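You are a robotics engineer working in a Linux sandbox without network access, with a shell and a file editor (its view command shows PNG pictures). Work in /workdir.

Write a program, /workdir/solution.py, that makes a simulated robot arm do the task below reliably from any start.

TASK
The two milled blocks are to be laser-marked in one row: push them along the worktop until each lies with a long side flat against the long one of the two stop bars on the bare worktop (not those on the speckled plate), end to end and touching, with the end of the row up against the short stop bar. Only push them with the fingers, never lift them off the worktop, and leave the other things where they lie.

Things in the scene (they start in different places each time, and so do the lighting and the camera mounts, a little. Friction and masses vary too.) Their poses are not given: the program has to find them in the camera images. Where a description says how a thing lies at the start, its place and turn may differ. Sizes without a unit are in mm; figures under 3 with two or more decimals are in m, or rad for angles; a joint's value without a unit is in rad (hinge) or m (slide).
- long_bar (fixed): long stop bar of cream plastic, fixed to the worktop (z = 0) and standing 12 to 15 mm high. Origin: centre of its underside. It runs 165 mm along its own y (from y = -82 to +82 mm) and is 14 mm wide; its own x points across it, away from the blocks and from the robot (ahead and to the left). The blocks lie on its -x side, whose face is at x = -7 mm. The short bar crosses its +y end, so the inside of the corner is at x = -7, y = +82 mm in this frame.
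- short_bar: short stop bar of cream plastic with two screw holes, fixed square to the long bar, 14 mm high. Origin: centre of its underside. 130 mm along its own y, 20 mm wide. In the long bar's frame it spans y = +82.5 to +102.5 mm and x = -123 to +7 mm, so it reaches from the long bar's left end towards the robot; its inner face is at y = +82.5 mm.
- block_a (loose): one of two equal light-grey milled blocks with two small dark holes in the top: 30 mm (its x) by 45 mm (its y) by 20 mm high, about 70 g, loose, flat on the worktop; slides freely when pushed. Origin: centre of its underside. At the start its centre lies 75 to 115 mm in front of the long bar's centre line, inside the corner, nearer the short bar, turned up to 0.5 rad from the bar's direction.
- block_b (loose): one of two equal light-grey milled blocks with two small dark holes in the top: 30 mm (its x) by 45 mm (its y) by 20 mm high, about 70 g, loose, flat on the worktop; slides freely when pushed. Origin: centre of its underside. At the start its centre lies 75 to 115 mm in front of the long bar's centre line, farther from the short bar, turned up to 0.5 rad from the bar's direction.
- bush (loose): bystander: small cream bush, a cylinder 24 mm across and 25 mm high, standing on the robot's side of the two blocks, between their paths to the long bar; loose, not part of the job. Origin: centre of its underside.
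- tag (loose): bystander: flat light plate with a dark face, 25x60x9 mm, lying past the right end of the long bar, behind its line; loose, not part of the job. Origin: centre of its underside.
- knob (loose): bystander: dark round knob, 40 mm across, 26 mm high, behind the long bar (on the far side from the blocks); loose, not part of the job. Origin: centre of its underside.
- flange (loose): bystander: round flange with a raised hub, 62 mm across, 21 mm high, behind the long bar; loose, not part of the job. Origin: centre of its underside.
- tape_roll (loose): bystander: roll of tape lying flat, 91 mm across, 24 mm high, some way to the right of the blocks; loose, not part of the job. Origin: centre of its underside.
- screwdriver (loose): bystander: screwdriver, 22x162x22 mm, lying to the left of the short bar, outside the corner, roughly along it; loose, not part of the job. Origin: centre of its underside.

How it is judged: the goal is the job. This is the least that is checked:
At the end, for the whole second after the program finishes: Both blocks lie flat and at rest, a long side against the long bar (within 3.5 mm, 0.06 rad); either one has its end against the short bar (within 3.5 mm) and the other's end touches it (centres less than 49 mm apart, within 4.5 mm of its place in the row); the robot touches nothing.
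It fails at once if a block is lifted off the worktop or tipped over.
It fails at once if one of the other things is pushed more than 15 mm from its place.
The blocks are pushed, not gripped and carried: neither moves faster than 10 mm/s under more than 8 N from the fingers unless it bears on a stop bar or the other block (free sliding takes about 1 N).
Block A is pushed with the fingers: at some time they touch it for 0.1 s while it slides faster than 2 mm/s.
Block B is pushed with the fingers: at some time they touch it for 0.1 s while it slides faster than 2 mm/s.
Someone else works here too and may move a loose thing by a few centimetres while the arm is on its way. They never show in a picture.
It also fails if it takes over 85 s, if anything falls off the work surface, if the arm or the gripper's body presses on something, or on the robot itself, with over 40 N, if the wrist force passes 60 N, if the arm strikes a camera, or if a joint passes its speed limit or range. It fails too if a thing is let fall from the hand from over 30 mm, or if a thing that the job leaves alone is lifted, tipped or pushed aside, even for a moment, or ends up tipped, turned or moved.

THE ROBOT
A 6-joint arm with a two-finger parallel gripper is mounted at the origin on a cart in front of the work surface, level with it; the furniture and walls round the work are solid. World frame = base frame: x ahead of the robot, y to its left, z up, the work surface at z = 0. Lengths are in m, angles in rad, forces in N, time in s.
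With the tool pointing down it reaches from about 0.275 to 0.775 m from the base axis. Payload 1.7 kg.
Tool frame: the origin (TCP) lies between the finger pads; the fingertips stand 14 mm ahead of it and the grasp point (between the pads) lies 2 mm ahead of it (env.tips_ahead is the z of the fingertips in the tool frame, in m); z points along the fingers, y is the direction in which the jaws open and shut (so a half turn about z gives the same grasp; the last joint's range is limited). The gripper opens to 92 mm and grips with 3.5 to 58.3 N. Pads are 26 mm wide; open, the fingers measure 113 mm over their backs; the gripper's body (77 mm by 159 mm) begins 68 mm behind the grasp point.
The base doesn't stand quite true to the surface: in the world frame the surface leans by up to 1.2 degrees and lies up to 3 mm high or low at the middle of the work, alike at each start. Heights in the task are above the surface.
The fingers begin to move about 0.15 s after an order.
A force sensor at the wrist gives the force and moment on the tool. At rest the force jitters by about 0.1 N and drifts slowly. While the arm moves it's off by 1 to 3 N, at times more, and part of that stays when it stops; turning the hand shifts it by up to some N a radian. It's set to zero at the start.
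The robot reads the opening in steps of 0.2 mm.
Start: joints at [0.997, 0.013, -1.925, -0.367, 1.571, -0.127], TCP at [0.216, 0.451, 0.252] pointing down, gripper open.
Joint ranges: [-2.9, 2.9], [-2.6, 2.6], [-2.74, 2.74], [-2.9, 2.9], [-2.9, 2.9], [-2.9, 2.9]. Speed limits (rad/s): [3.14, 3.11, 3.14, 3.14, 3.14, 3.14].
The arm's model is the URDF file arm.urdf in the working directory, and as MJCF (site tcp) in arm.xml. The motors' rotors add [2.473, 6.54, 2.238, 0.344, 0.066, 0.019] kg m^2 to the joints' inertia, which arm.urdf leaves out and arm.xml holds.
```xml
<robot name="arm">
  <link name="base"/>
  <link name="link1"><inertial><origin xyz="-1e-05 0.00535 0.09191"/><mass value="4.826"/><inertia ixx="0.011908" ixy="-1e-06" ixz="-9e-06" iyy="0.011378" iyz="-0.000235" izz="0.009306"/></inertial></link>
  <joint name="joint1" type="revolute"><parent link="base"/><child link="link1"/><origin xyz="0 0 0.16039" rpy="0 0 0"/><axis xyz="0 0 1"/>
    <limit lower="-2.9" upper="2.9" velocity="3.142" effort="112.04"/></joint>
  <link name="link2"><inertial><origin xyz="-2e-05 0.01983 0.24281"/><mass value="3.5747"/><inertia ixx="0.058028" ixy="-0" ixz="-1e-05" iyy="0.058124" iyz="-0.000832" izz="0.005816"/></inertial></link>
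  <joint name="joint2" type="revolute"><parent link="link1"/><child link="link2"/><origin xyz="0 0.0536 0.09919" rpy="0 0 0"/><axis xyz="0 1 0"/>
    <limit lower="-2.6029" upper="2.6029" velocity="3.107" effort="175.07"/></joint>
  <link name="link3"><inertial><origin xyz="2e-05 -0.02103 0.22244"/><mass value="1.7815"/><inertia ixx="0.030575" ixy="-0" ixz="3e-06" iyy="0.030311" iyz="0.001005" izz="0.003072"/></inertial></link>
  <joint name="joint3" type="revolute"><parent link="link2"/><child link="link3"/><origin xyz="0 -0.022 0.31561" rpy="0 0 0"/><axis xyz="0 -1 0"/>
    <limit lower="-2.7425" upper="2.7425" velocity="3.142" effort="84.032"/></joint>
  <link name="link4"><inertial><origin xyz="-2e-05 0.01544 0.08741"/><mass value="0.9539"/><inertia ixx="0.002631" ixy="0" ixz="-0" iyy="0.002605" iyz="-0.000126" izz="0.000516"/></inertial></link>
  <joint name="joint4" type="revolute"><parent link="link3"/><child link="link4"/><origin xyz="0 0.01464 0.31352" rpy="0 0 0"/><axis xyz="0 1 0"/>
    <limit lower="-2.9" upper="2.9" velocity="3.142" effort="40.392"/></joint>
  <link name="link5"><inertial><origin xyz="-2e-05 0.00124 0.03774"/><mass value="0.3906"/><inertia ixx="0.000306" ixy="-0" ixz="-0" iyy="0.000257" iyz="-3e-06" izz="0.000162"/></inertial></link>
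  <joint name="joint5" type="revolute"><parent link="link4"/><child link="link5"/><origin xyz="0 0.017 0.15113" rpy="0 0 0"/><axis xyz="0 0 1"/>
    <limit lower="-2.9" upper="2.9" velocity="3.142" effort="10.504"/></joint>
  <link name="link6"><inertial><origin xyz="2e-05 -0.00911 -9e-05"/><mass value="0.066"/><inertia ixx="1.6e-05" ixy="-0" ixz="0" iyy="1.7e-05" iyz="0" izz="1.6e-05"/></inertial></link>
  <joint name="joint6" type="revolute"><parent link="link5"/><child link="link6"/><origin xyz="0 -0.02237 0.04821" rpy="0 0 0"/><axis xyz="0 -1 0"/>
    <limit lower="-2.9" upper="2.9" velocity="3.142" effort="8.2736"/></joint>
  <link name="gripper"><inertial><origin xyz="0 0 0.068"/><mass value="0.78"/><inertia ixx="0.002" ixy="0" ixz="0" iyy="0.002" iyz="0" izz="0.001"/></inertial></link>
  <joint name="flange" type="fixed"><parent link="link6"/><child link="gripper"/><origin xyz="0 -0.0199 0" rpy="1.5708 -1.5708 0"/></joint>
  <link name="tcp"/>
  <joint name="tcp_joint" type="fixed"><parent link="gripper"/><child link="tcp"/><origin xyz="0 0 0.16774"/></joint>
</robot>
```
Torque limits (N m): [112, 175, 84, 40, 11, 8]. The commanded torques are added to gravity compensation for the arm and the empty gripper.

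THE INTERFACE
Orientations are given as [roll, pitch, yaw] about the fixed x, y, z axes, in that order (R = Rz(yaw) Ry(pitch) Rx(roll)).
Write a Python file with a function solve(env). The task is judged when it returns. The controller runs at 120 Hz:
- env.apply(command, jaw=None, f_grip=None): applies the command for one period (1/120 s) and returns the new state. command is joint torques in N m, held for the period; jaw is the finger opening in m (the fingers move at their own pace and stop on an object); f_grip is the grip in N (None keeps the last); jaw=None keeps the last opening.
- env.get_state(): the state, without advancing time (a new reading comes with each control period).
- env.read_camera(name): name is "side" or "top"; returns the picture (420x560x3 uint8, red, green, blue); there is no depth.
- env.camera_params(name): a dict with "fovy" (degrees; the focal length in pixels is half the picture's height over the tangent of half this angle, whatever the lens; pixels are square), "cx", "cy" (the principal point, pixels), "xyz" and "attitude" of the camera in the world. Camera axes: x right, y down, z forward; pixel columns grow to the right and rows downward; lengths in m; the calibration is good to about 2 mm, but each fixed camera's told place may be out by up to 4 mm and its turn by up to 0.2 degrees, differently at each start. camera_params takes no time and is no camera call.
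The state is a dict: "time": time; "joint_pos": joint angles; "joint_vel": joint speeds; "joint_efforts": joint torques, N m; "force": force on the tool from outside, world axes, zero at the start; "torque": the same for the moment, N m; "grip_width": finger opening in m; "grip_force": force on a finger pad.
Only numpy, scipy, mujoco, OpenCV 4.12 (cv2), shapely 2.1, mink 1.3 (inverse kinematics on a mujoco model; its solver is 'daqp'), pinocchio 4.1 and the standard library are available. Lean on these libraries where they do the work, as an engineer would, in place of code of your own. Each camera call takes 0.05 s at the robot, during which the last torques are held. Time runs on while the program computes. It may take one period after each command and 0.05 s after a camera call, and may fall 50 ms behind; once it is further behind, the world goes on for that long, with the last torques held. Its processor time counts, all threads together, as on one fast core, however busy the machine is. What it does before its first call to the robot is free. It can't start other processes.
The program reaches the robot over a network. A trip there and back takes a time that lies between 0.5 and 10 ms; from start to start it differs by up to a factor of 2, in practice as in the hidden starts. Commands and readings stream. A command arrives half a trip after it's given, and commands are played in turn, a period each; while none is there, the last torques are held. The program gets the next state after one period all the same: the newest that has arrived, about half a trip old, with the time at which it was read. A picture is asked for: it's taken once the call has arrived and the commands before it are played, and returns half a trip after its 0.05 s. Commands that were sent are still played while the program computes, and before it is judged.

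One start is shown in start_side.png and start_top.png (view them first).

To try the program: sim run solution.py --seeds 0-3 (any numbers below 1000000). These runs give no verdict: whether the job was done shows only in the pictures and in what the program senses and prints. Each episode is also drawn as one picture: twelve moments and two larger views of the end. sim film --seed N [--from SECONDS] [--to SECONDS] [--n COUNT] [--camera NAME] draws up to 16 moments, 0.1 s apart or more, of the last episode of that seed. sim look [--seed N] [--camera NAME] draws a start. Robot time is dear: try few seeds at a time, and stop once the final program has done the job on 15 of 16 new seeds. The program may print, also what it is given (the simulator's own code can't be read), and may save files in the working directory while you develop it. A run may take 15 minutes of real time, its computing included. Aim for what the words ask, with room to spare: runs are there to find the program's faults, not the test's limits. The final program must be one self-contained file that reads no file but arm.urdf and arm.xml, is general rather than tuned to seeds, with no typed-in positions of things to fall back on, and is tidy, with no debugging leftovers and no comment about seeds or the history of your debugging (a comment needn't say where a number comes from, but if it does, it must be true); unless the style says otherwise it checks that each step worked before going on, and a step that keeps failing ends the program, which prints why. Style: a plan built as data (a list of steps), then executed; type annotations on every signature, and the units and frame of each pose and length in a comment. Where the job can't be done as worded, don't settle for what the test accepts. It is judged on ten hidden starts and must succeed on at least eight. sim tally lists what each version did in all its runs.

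View /workdir/start_side.png

View /workdir/start_top.png

```bash
cd /workdir; ls -la; cat arm.xml; sim --help; nproc; python -V
```

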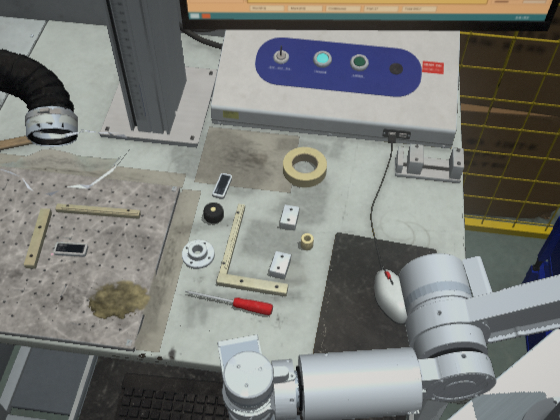

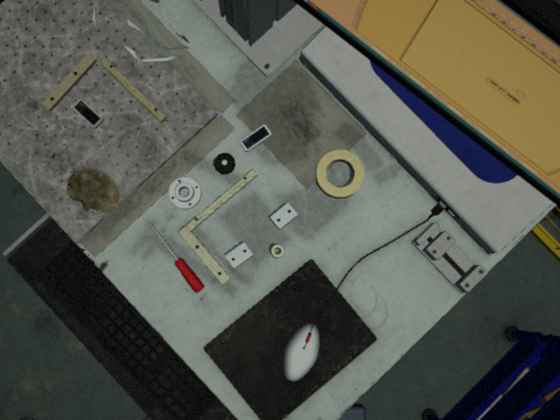

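```text
total 752
drwxr-xr-x  3 agent agent   4096 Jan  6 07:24 .
drwxr-xr-x 23 root  root    4096 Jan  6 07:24 ..
-rw-r--r--  1 agent agent   3044 Jan  1  1970 arm.urdf
-rw-r--r--  1 agent agent   2080 Jan  1  1970 arm.xml
drwxr-xr-x  2 agent agent   4096 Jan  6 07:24 pics
-rw-r--r--  1 agent agent 334821 Jan  1  1970 start_side.png
-rw-r--r--  1 agent agent 409998 Jan  1  1970 start_top.png
<mujoco model="arm">
  <compiler angle="radian" eulerseq="XYZ"/>
  <worldbody>
    <body name="link1" pos="0 0 0.16039" euler="0 0 0">
      <joint name="joint1" axis="0 0 1" range="-2.9 2.9" armature="2.47"/>
      <inertial pos="-1e-05 0.00535 0.09191" mass="4.826" fullinertia="0.011908 0.011378 0.009306 -1e-06 -9e-06 -0.000235"/>
      <body name="link2" pos="0 0.0536 0.09919" euler="0 0 0">
        <joint name="joint2" axis="0 1 0" range="-2.6029 2.6029" armature="6.54"/>
        <inertial pos="-2e-05 0.01983 0.24281" mass="3.5747" fullinertia="0.058028 0.058124 0.005816 -0 -1e-05 -0.000832"/>
        <body name="link3" pos="0 -0.022 0.31561" euler="0 0 0">
          <joint name="joint3" axis="0 -1 0" range="-2.7425 2.7425" armature="2.24"/>
          <inertial pos="2e-05 -0.02103 0.22244" mass="1.7815" fullinertia="0.030575 0.030311 0.003072 -0 3e-06 0.001005"/>
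          <body name="link4" pos="0 0.01464 0.31352" euler="0 0 0">
            <joint name="joint4" axis="0 1 0" range="-2.9 2.9" armature="0.344"/>
            <inertial pos="-2e-05 0.01544 0.08741" mass="0.9539" fullinertia="0.002631 0.002605 0.000516 0 -0 -0.000126"/>
            <body name="link5" pos="0 0.017 0.15113" euler="0 0 0">
              <joint name="joint5" axis="0 0 1" range="-2.9 2.9" armature="0.0664"/>
              <inertial pos="-2e-05 0.00124 0.03774" mass="0.3906" fullinertia="0.000306 0.000257 0.000162 -0 -0 -3e-06"/>
              <body name="link6" pos="0 -0.02237 0.04821" euler="0 0 0">
                <joint name="joint6" axis="0 -1 0" range="-2.9 2.9" armature="0.0193"/>
                <inertial pos="2e-05 -0.00911 -9e-05" mass="0.066" fullinertia="1.6e-05 1.7e-05 1.6e-05 -0 0 0"/>
                <body name="gripper" pos="0 -0.0199 0" euler="1.5708 -1.5708 0">
                  <inertial pos="0 0 0.068" mass="0.78" diaginertia="0.002 0.002 0.001"/>
                  <site name="tcp" pos="0 0 0.16774"/>
                </body>
              </body>
            </body>
          </body>
        </body>
      </body>
    </body>
  </worldbody>
</mujoco>usage: sim [-h] {run,look,film,tally} ...

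positional arguments:
  {run,look,film,tally}

options:
  -h, --help            show this help message and exit
4
Python 3.13.15
```

```bash
cd /workdir; sim run --help; sim look --help; sim film --help; ls pics; mkdir -p dev data
cat > dev/grab.py <<'E'
import numpy as np, pickle, time, os
def solve(env):
    s=env.get_state(); print(s, env.tips_ahead, [a for a in dir(env) if not a.startswith('_')])
    d={}
    for n in ('top','side'):
        d[n]=[env.read_camera(n) for _ in range(2)]; d[n+'_p']=env.camera_params(n); print(d[n+'_p'])
    print(env.get_state())
    k=len(os.listdir('data'))
    pickle.dump(d,open('data/g_%d.pkl'%(int(abs(d['top_p']['xyz'][0])*1e7)),'wb'))
E
sim run dev/grab.py --seeds 0-3; ls data
```

```text
usage: sim run [-h] [--seeds SEEDS] [--film] program

positional arguments:
  program

options:
  -h, --help     show this help message and exit
  --seeds SEEDS
  --film
usage: sim look [-h] [--seed SEED] [--camera CAMERA]

options:
  -h, --help       show this help message and exit
  --seed SEED
  --camera CAMERA
usage: sim film [-h] [--seed SEED] [--from START] [--to STOP] [--n N]
                [--camera CAMERA]

options:
  -h, --help       show this help message and exit
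  --seed SEED
  --from START
  --to STOP
  --n N
  --camera CAMERA
seed 0: ran (1.52 s)
  peaks (forces smoothed over 0.04 s; joint_speed as a share of its limit): {'wrist_N': 0.02, 'joint_speed': 0.0}
  printed:
    {'time': 0.0, 'joint_pos': array([ 0.9971936 ,  0.01328305, -1.92600562, -0.36721409,  1.57080124,
           -0.12682484]), 'joint_vel': array([ 0.00163039, -0.00094262, -0.00329222, -0.0013653 , -0.00271276,
           -0.00010712]), 'joint_efforts': array([-7.05988579e-02, -1.32259085e+01,  1.31428604e+01, -3.17199204e+00,
           -5.68848234e-03,  2.37847297e-03]), 'force': array([0., 0., 0.]), 'torque': array([-5.53133737e-05, -7.78276840e-04,  4.70787754e-04]), 'grip_force': 0.0, 'grip_width': 0.09202} 0.014 ['PlanningError', 'apply', 'camera_params', 'get_state', 'read_camera', 'tips_ahead']
    {'fovy': 32.279075091533514, 'cx': 272.1075846520829, 'cy': 210.24235986817197, 'xyz': array([0.51399121, 0.13353961, 1.34613583]), 'attitude': array([-3.03847789, -0.00690994, -1.56668412])}
    {'fovy': 34.22122263924829, 'cx': 277.3972751349852, 'cy': 212.89522013827613, 'xyz': array([0.00417051, 0.59615039, 1.09404585]), 'attitude': array([-2.49135986,  0.00264166, -2.24895238])}
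    {'time': 0.225, 'joint_pos': array([ 0.99719545,  0.01330254, -1.92603366, -0.36722144,  1.5708056 ,
           -0.12678961]), 'joint_vel': array([ 0.00179259, -0.00157971, -0.00141732, -0.00070726,  0.0008532 ,
            0.00045732]), 'joint_efforts': array([-7.45635293e-02, -1.32634277e+01,  1.31548343e+01, -3.20430507e+00,
           -3.80597159e-03, -5.44796892e-03]), 'force': array([ 0.24168253,  0.07078923, -0.1607979 ]), 'torque': array([ 6.36153595e-03, -3.68329638e-05, -9.03257877e-03]), 'grip_force': 0.0, 'grip_width': 0.09202}
seed 1: ran (1.52 s)
  peaks (forces smoothed over 0.04 s; joint_speed as a share of its limit): {'wrist_N': 0.02, 'joint_speed': 0.0}
  printed:
    {'time': 0.0, 'joint_pos': array([ 0.99720502,  0.01329351, -1.92602154, -0.36722545,  1.57080446,
           -0.12679464]), 'joint_vel': array([-0.00061193,  0.00063806, -0.00281397, -0.00015072,  0.00352693,
            0.00272218]), 'joint_efforts': array([-6.93326378e-02, -1.32335653e+01,  1.31457504e+01, -3.17112490e+00,
            7.63893511e-04,  5.48036592e-03]), 'force': array([0., 0., 0.]), 'torque': array([0.00902067, 0.00601343, 0.00339909]), 'grip_force': 0.0, 'grip_width': 0.09202} 0.014 ['PlanningError', 'apply', 'camera_params', 'get_state', 'read_camera', 'tips_ahead']
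    {'fovy': 32.279075091533514, 'cx': 272.1075846520829, 'cy': 210.24235986817197, 'xyz': array([0.51622132, 0.12207984, 1.34328133]), 'attitude': array([-3.06302108, -0.01133244, -1.59006532])}
    {'fovy': 34.22122263924829, 'cx': 277.3972751349852, 'cy': 212.89522013827613, 'xyz': array([0.02185359, 0.60146298, 1.11686167]), 'attitude': array([-2.51042593, -0.00350657, -2.26897679])}
    {'time': 0.225, 'joint_pos': array([ 0.99719713,  0.01329617, -1.92602473, -0.36719941,  1.57080528,
           -0.12680354]), 'joint_vel': array([ 0.00041384,  0.003372  , -0.00024547, -0.00079235,  0.00160972,
           -0.00225743]), 'joint_efforts': array([-8.15513506e-02, -1.32655689e+01,  1.31607623e+01, -3.20371633e+00,
           -6.69218937e-04,  3.38089884e-03]), 'force': array([-0.06418969, -0.10996661, -0.1836123 ]), 'torque': array([ 0.0009336 , -0.00947377, -0.007047  ]), 'grip_force': 0.0, 'grip_width': 0.09202}
seed 2: ran (1.52 s)
  peaks (forces smoothed over 0.04 s; joint_speed as a share of its limit): {'wrist_N': 0.02, 'joint_speed': 0.0}
  printed:
    {'time': 0.0, 'joint_pos': array([ 0.99722039,  0.0132939 , -1.9260142 , -0.36721515,  1.57079204,
           -0.12678548]), 'joint_vel': array([-0.00101629, -0.00138645,  0.002017  ,  0.00115416,  0.00195574,
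           -0.00249141]), 'joint_efforts': array([-7.05778816e-02, -1.32387123e+01,  1.31426322e+01, -3.17210845e+00,
           -5.15865572e-03, -4.16322200e-03]), 'force': array([0., 0., 0.]), 'torque': array([-0.00013848,  0.00131051,  0.00098824]), 'grip_force': 0.0, 'grip_width': 0.09202} 0.014 ['PlanningError', 'apply', 'camera_params', 'get_state', 'read_camera', 'tips_ahead']
    {'fovy': 32.279075091533514, 'cx': 272.1075846520829, 'cy': 210.24235986817197, 'xyz': array([0.50092262, 0.11564367, 1.37005321]), 'attitude': array([-3.04274572e+00,  2.99115499e-04, -1.59981697e+00])}
    {'fovy': 34.22122263924829, 'cx': 277.3972751349852, 'cy': 212.89522013827613, 'xyz': array([0.02634333, 0.59515221, 1.11159528]), 'attitude': array([-2.50503209,  0.00860723, -2.22783758])}
    {'time': 0.225, 'joint_pos': array([ 0.99717805,  0.01329571, -1.92602013, -0.36720659,  1.5708087 ,
           -0.1267952 ]), 'joint_vel': array([-0.00044518, -0.0013146 ,  0.00266078,  0.0015254 ,  0.00038744,
            0.00039799]), 'joint_efforts': array([-7.20253072e-02, -1.32626463e+01,  1.31530837e+01, -3.19393397e+00,
           -8.82857280e-03, -1.45466682e-03]), 'force': array([-0.19248566,  0.0362415 , -0.10980745]), 'torque': array([0.00728923, 0.00709308, 0.00391411]), 'grip_force': 0.0, 'grip_width': 0.09202}
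seed 3: ran (1.52 s)
  peaks (forces smoothed over 0.04 s; joint_speed as a share of its limit): {'wrist_N': 0.02, 'joint_speed': 0.0}
  printed:
    {'time': 0.0, 'joint_pos': array([ 0.99720932,  0.01329185, -1.9260256 , -0.36721645,  1.57081983,
           -0.12680066]), 'joint_vel': array([-0.0015503 ,  0.00168658,  0.00030985,  0.00179963, -0.00064961,
           -0.00172994]), 'joint_efforts': array([-7.54649759e-02, -1.32473598e+01,  1.31413168e+01, -3.16555760e+00,
           -2.40326844e-03, -7.94506959e-04]), 'force': array([0., 0., 0.]), 'torque': array([-0.00710147,  0.00111229,  0.00541363]), 'grip_force': 0.0, 'grip_width': 0.09202} 0.014 ['PlanningError', 'apply', 'camera_params', 'get_state', 'read_camera', 'tips_ahead']
    {'fovy': 32.279075091533514, 'cx': 272.1075846520829, 'cy': 210.24235986817197, 'xyz': array([0.51637342, 0.11506976, 1.36528901]), 'attitude': array([-3.05559168e+00, -1.41352930e-04, -1.58336201e+00])}
    {'fovy': 34.22122263924829, 'cx': 277.3972751349852, 'cy': 212.89522013827613, 'xyz': array([0.00392529, 0.59178481, 1.10811237]), 'attitude': array([-2.50525739, -0.0270643 , -2.17340133])}
    {'time': 0.225, 'joint_pos': array([ 0.99720674,  0.01329105, -1.92601515, -0.3672101 ,  1.57080254,
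           -0.12681133]), 'joint_vel': array([ 0.00119923,  0.0013337 , -0.00198809,  0.00068264,  0.00044619,
           -0.00348973]), 'joint_efforts': array([-7.31416583e-02, -1.32814383e+01,  1.31601146e+01, -3.19819986e+00,
           -9.52203438e-04, -8.34738479e-04]), 'force': array([-0.11616405, -0.31039073, -0.18910846]), 'torque': array([ 0.00594204,  0.01081159, -0.00822535]), 'grip_force': 0.0, 'grip_width': 0.09202}
4 run
g_5009226.pkl
g_5139912.pkl
g_5162213.pkl
g_5163734.pkl
```

```bash
cd /workdir; sim run dev/grab.py --seeds 4-11 >/dev/null; ls pics
cat > dev/v.py <<'E'
import pickle,glob,cv2,numpy as np
from scipy.spatial.transform import Rotation as Ro
fs=sorted(glob.glob('data/g_*'))
def ortho(im,p,z,x0=.25,x1=.75,y0=-.15,y1=.4,r=.001):
    R=Ro.from_euler('xyz',p['attitude']).as_matrix(); f=210/np.tan(np.radians(p['fovy'])/2)
    X,Y=np.meshgrid(np.arange(x1,x0,-r),np.arange(y1,y0,-r),indexing='ij')
    P=(np.stack([X,Y,0*X+z],-1)-p['xyz'])@R
    return cv2.remap(im,(f*P[...,0]/P[...,2]+p['cx']).astype('f4'),(f*P[...,1]/P[...,2]+p['cy']).astype('f4'),cv2.INTER_CUBIC)
for n in('top','side'):
    t=[ortho(d[n][0],d[n+'_p'],.014) for d in (pickle.load(open(f,'rb')) for f in fs)]
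    cv2.imwrite(f'dev/o_{n}.png',np.vstack([np.hstack(t[i:i+4]) for i in(0,4,8)])[...,::-1])
d=pickle.load(open(fs[1],'rb'))
cv2.imwrite('dev/z.png',np.hstack([cv2.resize(d['top'][0][140:320,140:340],None,fx=5,fy=5,interpolation=cv2.INTER_NEAREST),cv2.resize(d['side'][0][150:330,160:340],None,fx=5,fy=5,interpolation=cv2.INTER_NEAREST)])[...,::-1])
print(np.std(d['top'][0].astype(float)-d['top'][1])/1.41)
E
python dev/v.py
```

View /workdir/dev/o_top.png

View /workdir/dev/o_side.png

View /workdir/dev/z.png

```text
2.6174374161769225
```

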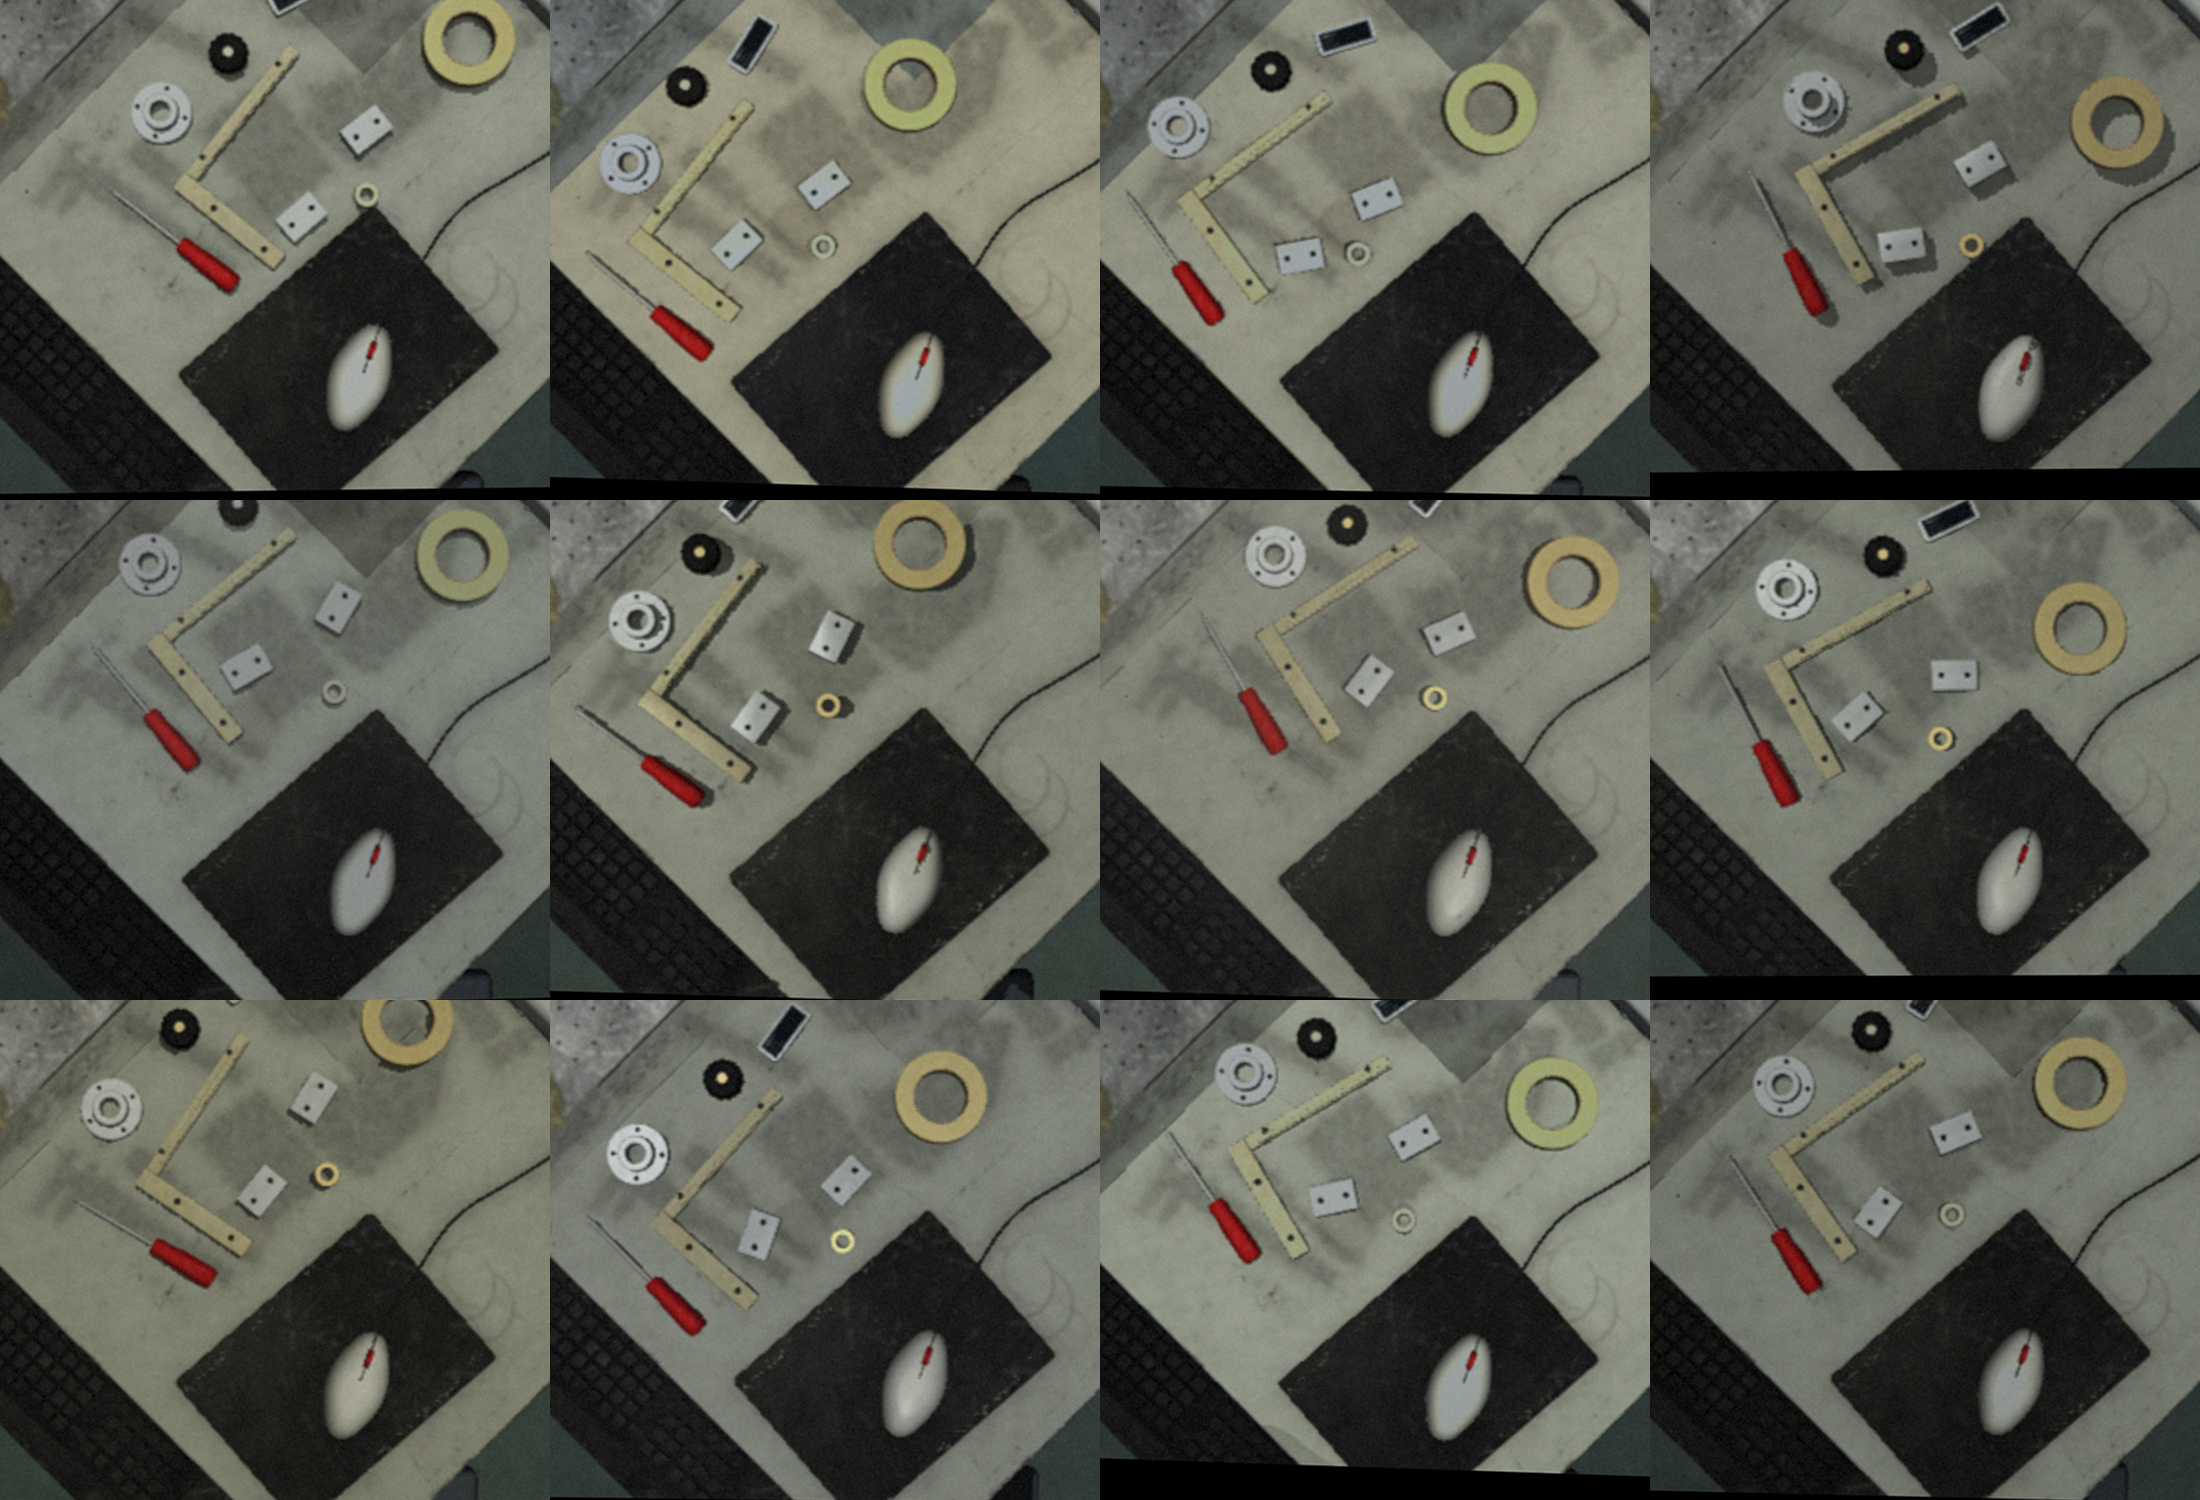

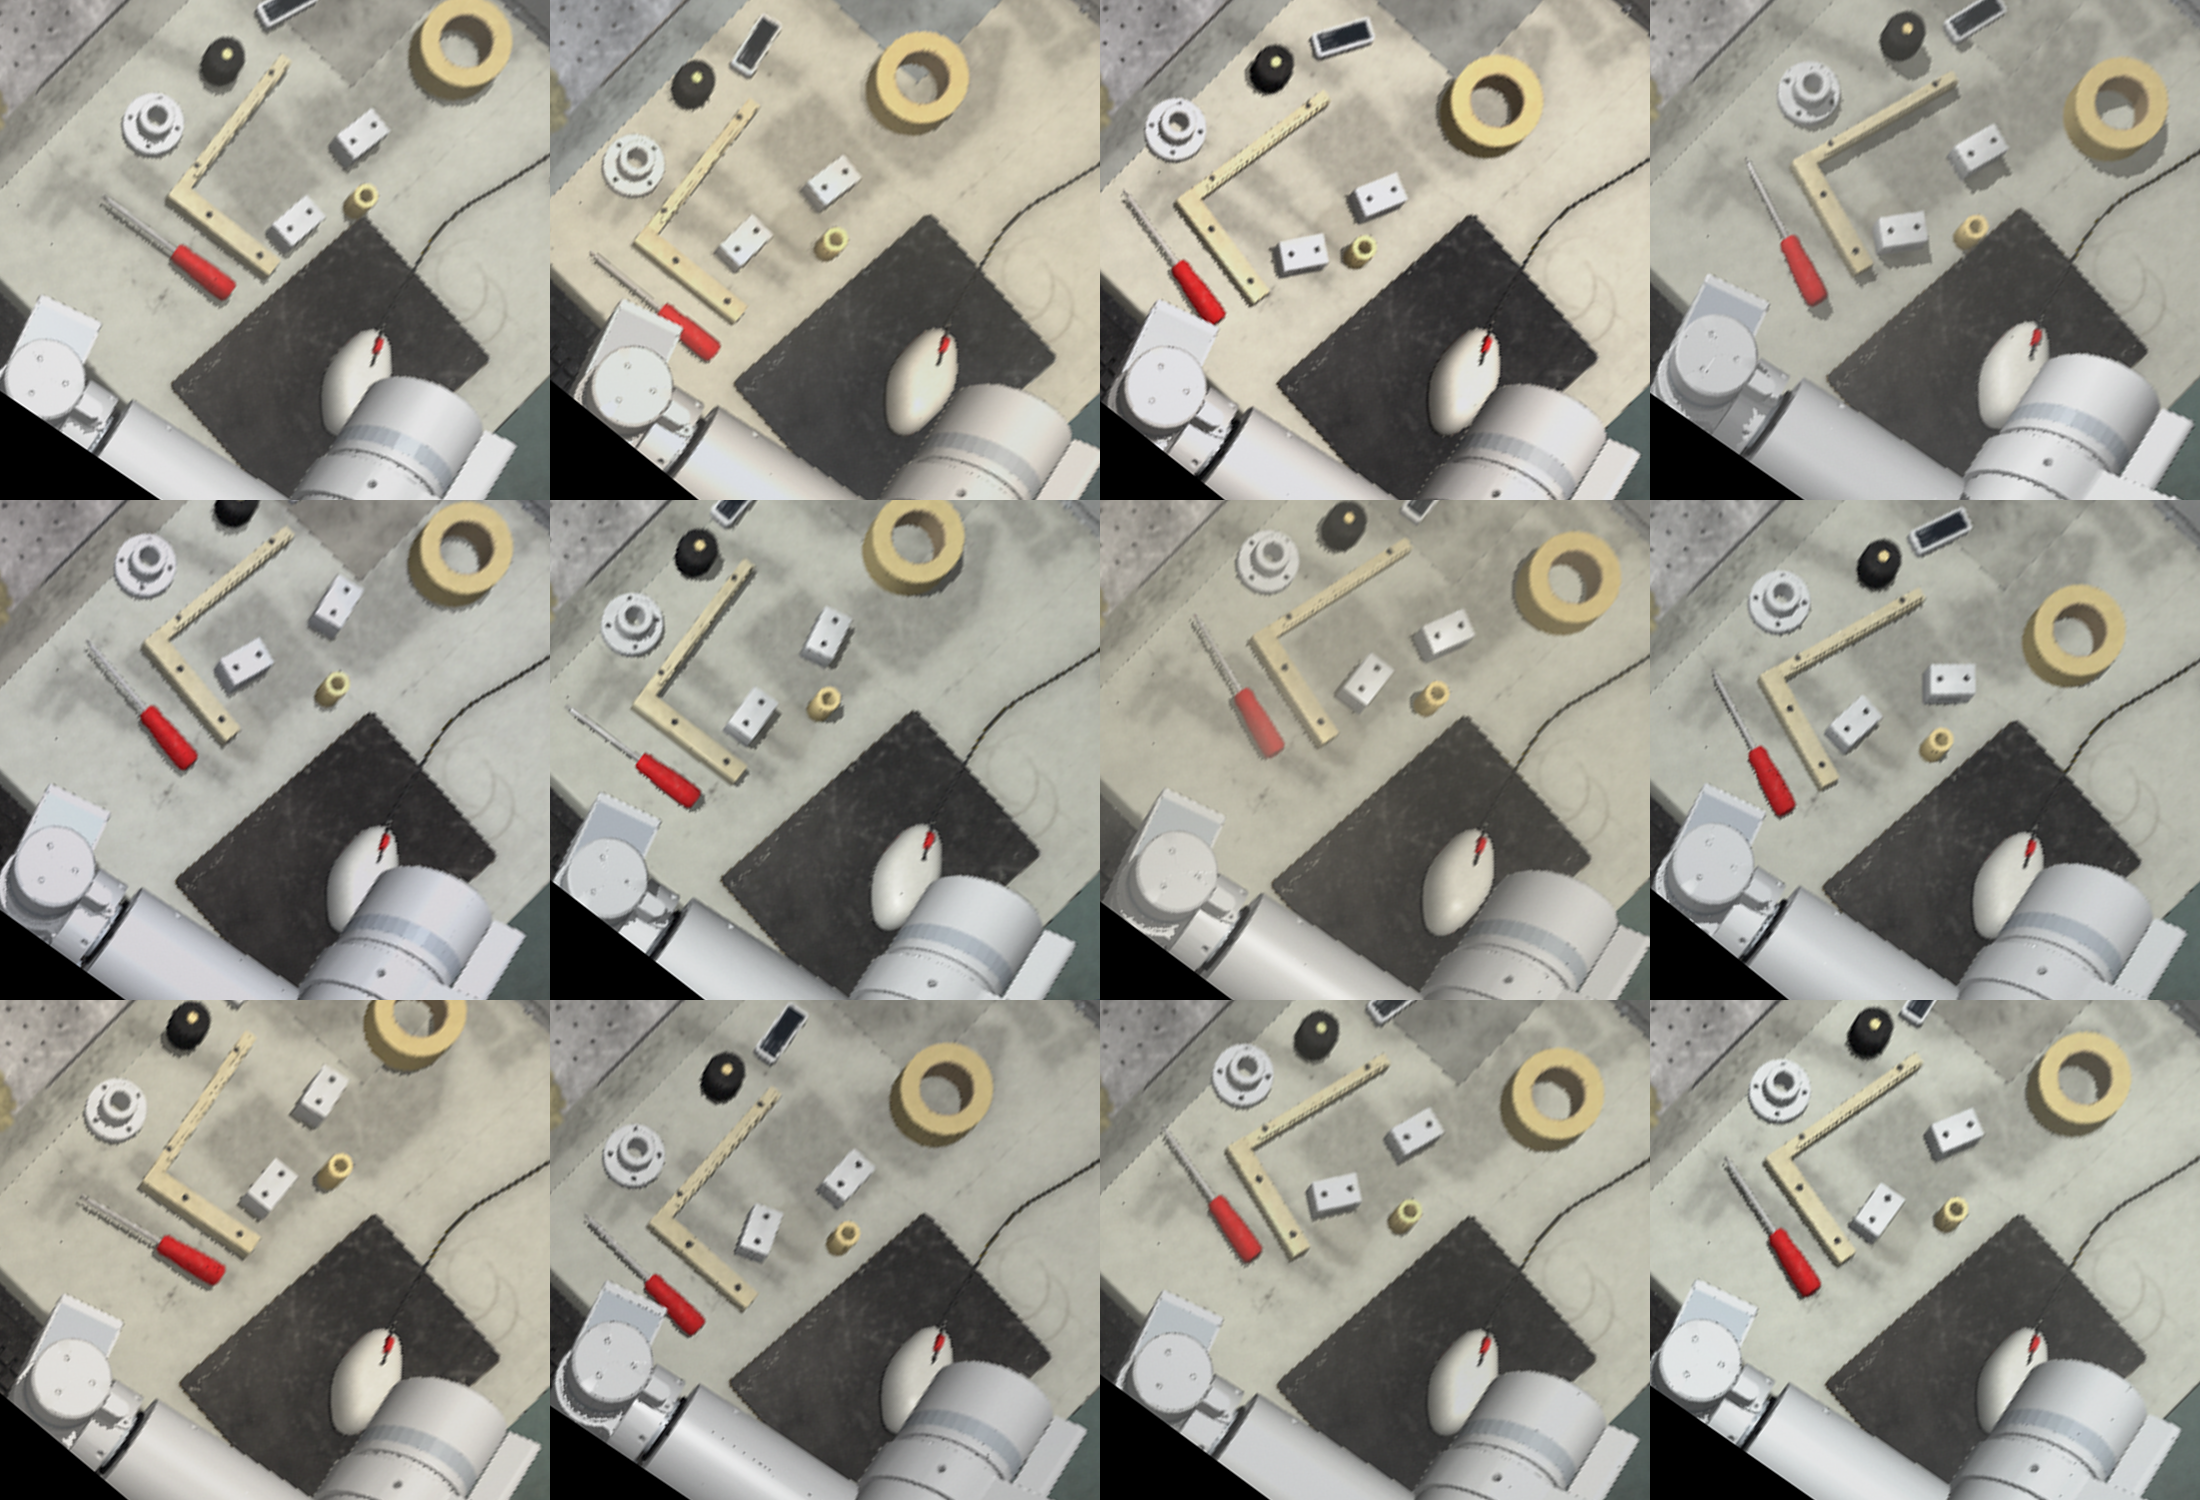

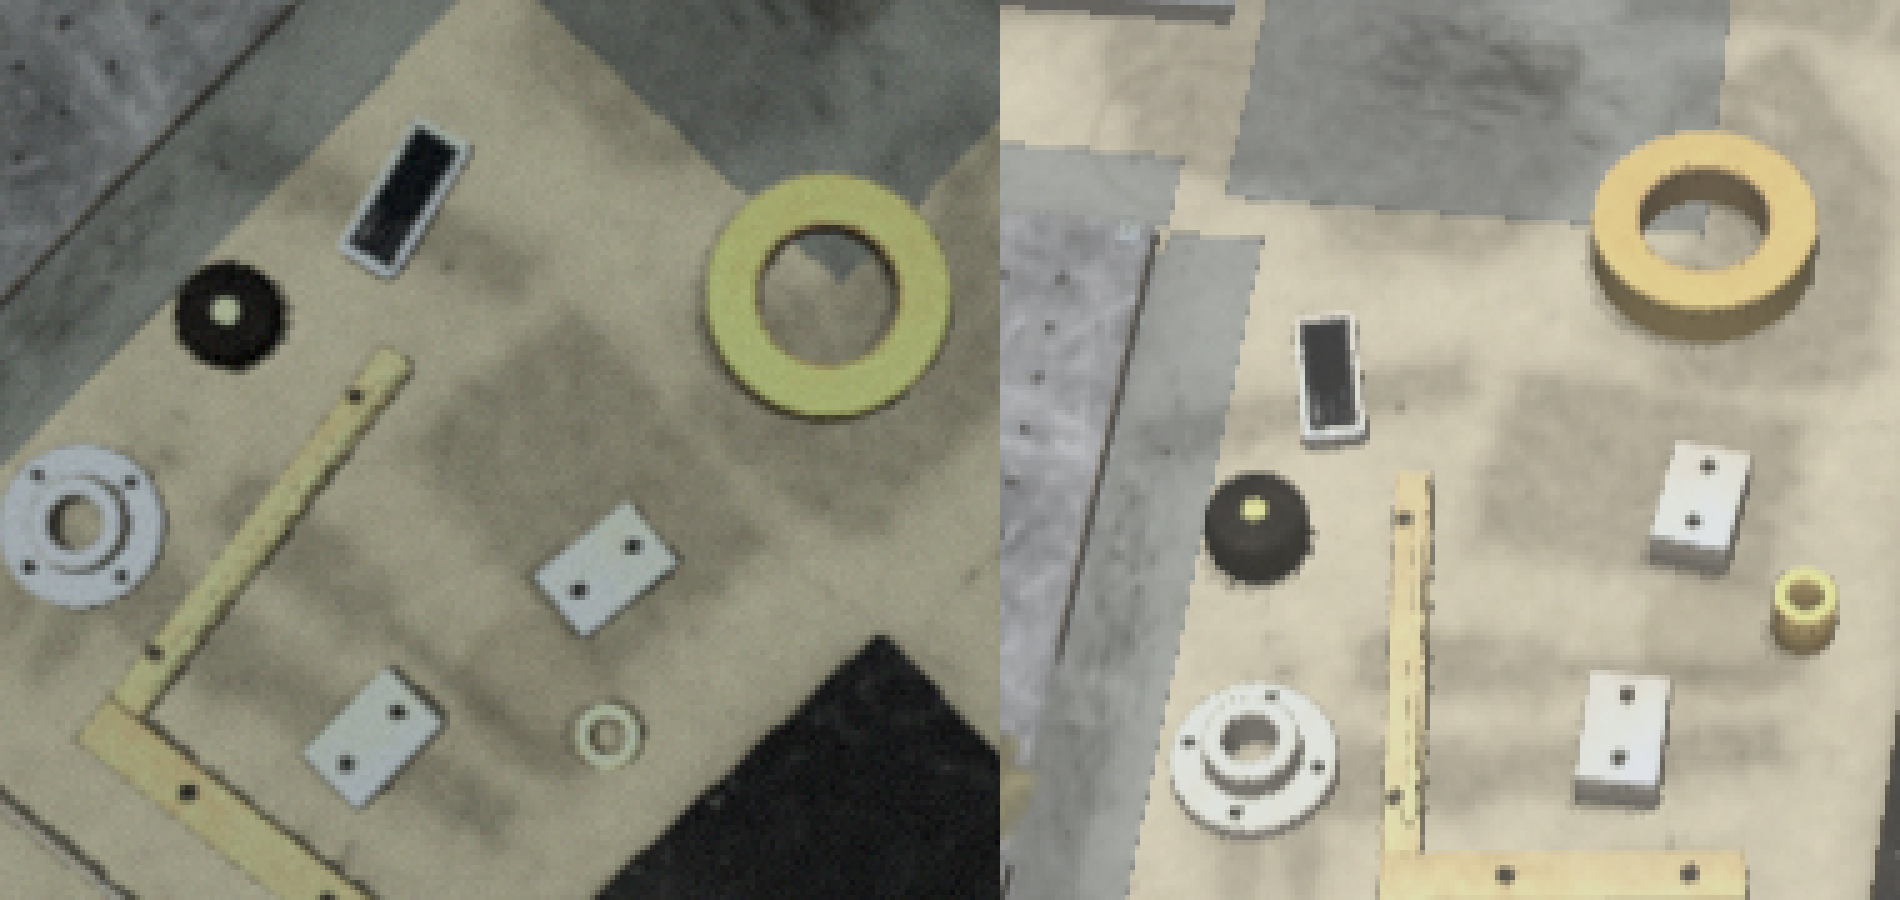

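```bash
cd /workdir; cat > dev/t1.py <<'E'
import numpy as np, pickle, mujoco, mink, time
from scipy.spatial.transform import Rotation as Ro, Slerp
DT=1/120
def solve(env):
    m=mujoco.MjModel.from_xml_path('arm.xml'); m.opt.gravity[:]=0; d=mujoco.MjData(m)
    cfg=mink.Configuration(m); task=mink.FrameTask('tcp','site',1.,.3)
    S=dict(s=env.get_state(),v=np.zeros(6),I=np.zeros(6)); cfg.update(S['s']['joint_pos']); log=[]; pics=[]
    def cur():
        T=cfg.get_transform_frame_to_world('tcp','site'); return T.translation().copy(),T.rotation().as_matrix()
    print(cur(), Ro.from_matrix(cur()[1]).as_euler('xyz'))
    M=np.zeros((6,6))
    def tick(p,R,jaw=None):
        task.set_target(mink.SE3.from_rotation_and_translation(mink.SO3.from_matrix(R),p))
        q0=cfg.q.copy(); v=mink.solve_ik(cfg,[task],DT,'daqp',1e-8); cfg.integrate_inplace(v,DT)
        a=(v-S['v'])/DT; S['v']=v; s=S['s']; e=q0-s['joint_pos']; S['I']+=e*DT
        d.qpos[:]=s['joint_pos']; d.qvel[:]=v; d.qacc[:]=a+500*e+32*(v-s['joint_vel'])+2500*S['I']
        mujoco.mj_inverse(m,d); tau=d.qfrc_inverse.copy()
        S['s']=env.apply(tau,jaw)
        log.append(np.r_[s['time'],q0,s['joint_pos'],s['joint_vel'],tau,s['force'],p,d.site_xpos[0],v])
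    def move(p,R,T,jaw=None):
        p0,R0=cur(); sl=Slerp([0,1],Ro.from_matrix([R0,R])); n=int(T/DT)
        u=np.linspace(0,1,n); u=u**3*(10-15*u+6*u*u); Rs=sl(np.clip(u,0,1)).as_matrix()
        for k in range(n): tick(p0+u[k]*(np.array(p)-p0),Rs[k],jaw)
        for k in range(40): tick(np.array(p),R,jaw)
    def pic():
        pics.append({n:(env.read_camera(n),env.camera_params(n)) for n in('top','side')}|{'q':S['s']['joint_pos']})
    D=lambda y:Ro.from_euler('xyz',[np.pi,0,y]).as_matrix()
    y0=Ro.from_matrix(cur()[1]).as_euler('xyz')[2]
    y=.8 if abs(y0-.8)<1.6 else .8-np.pi
    pic()
    move([.38,.1,.12],D(y),2,0.);pic()
    move([.5,.12,.12],D(y),1);pic()
    move([.5,.12,.06],D(y),1);pic()
    move([.55,.17,.06],D(y),3)
    move([.53,.19,.06],D(y+.4),2)
    move([.53,.19,.06],D(y),2);pic()
    move([.38,.1,.12],D(y),1.2);pic()
    move([.5,.1,.35],D(y0),1.5)
    H=Ro.from_euler('y',-1.4).as_matrix()
    y2=0 if abs(y0)<1.57 else np.pi
    move([.5,.1,.35],D(y2),1.5)
    move([.6,.12,.6],H@D(y2),3,.012);pic()
    move([.6,.12,.6],H@D(y2+(1.57 if y2 else -1.57)),2);pic()
    pickle.dump((np.array(log),pics),open('data/t1.pkl','wb'))
E
sim run dev/t1.py --seeds 0; ls pics
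```

```text
seed 0: ran (26.09 s)
  peaks (forces smoothed over 0.04 s; joint_speed as a share of its limit): {'wrist_N': 0.77, 'joint_speed': 0.47}
  printed:
    (array([0.21589774, 0.45071406, 0.25196468]), array([[ 4.32064805e-01,  9.01842288e-01, -7.01091206e-04],
           [ 9.01841670e-01, -4.32065340e-01, -1.06941383e-03],
           [-1.26735982e-03, -1.70217187e-04, -9.99999182e-01]])) [-3.14142244e+00  1.26736016e-03  1.12401488e+00]
seed 0 drawn, picture: /workdir/pics/film_13_0.png
1 run
film_13_0.png
```

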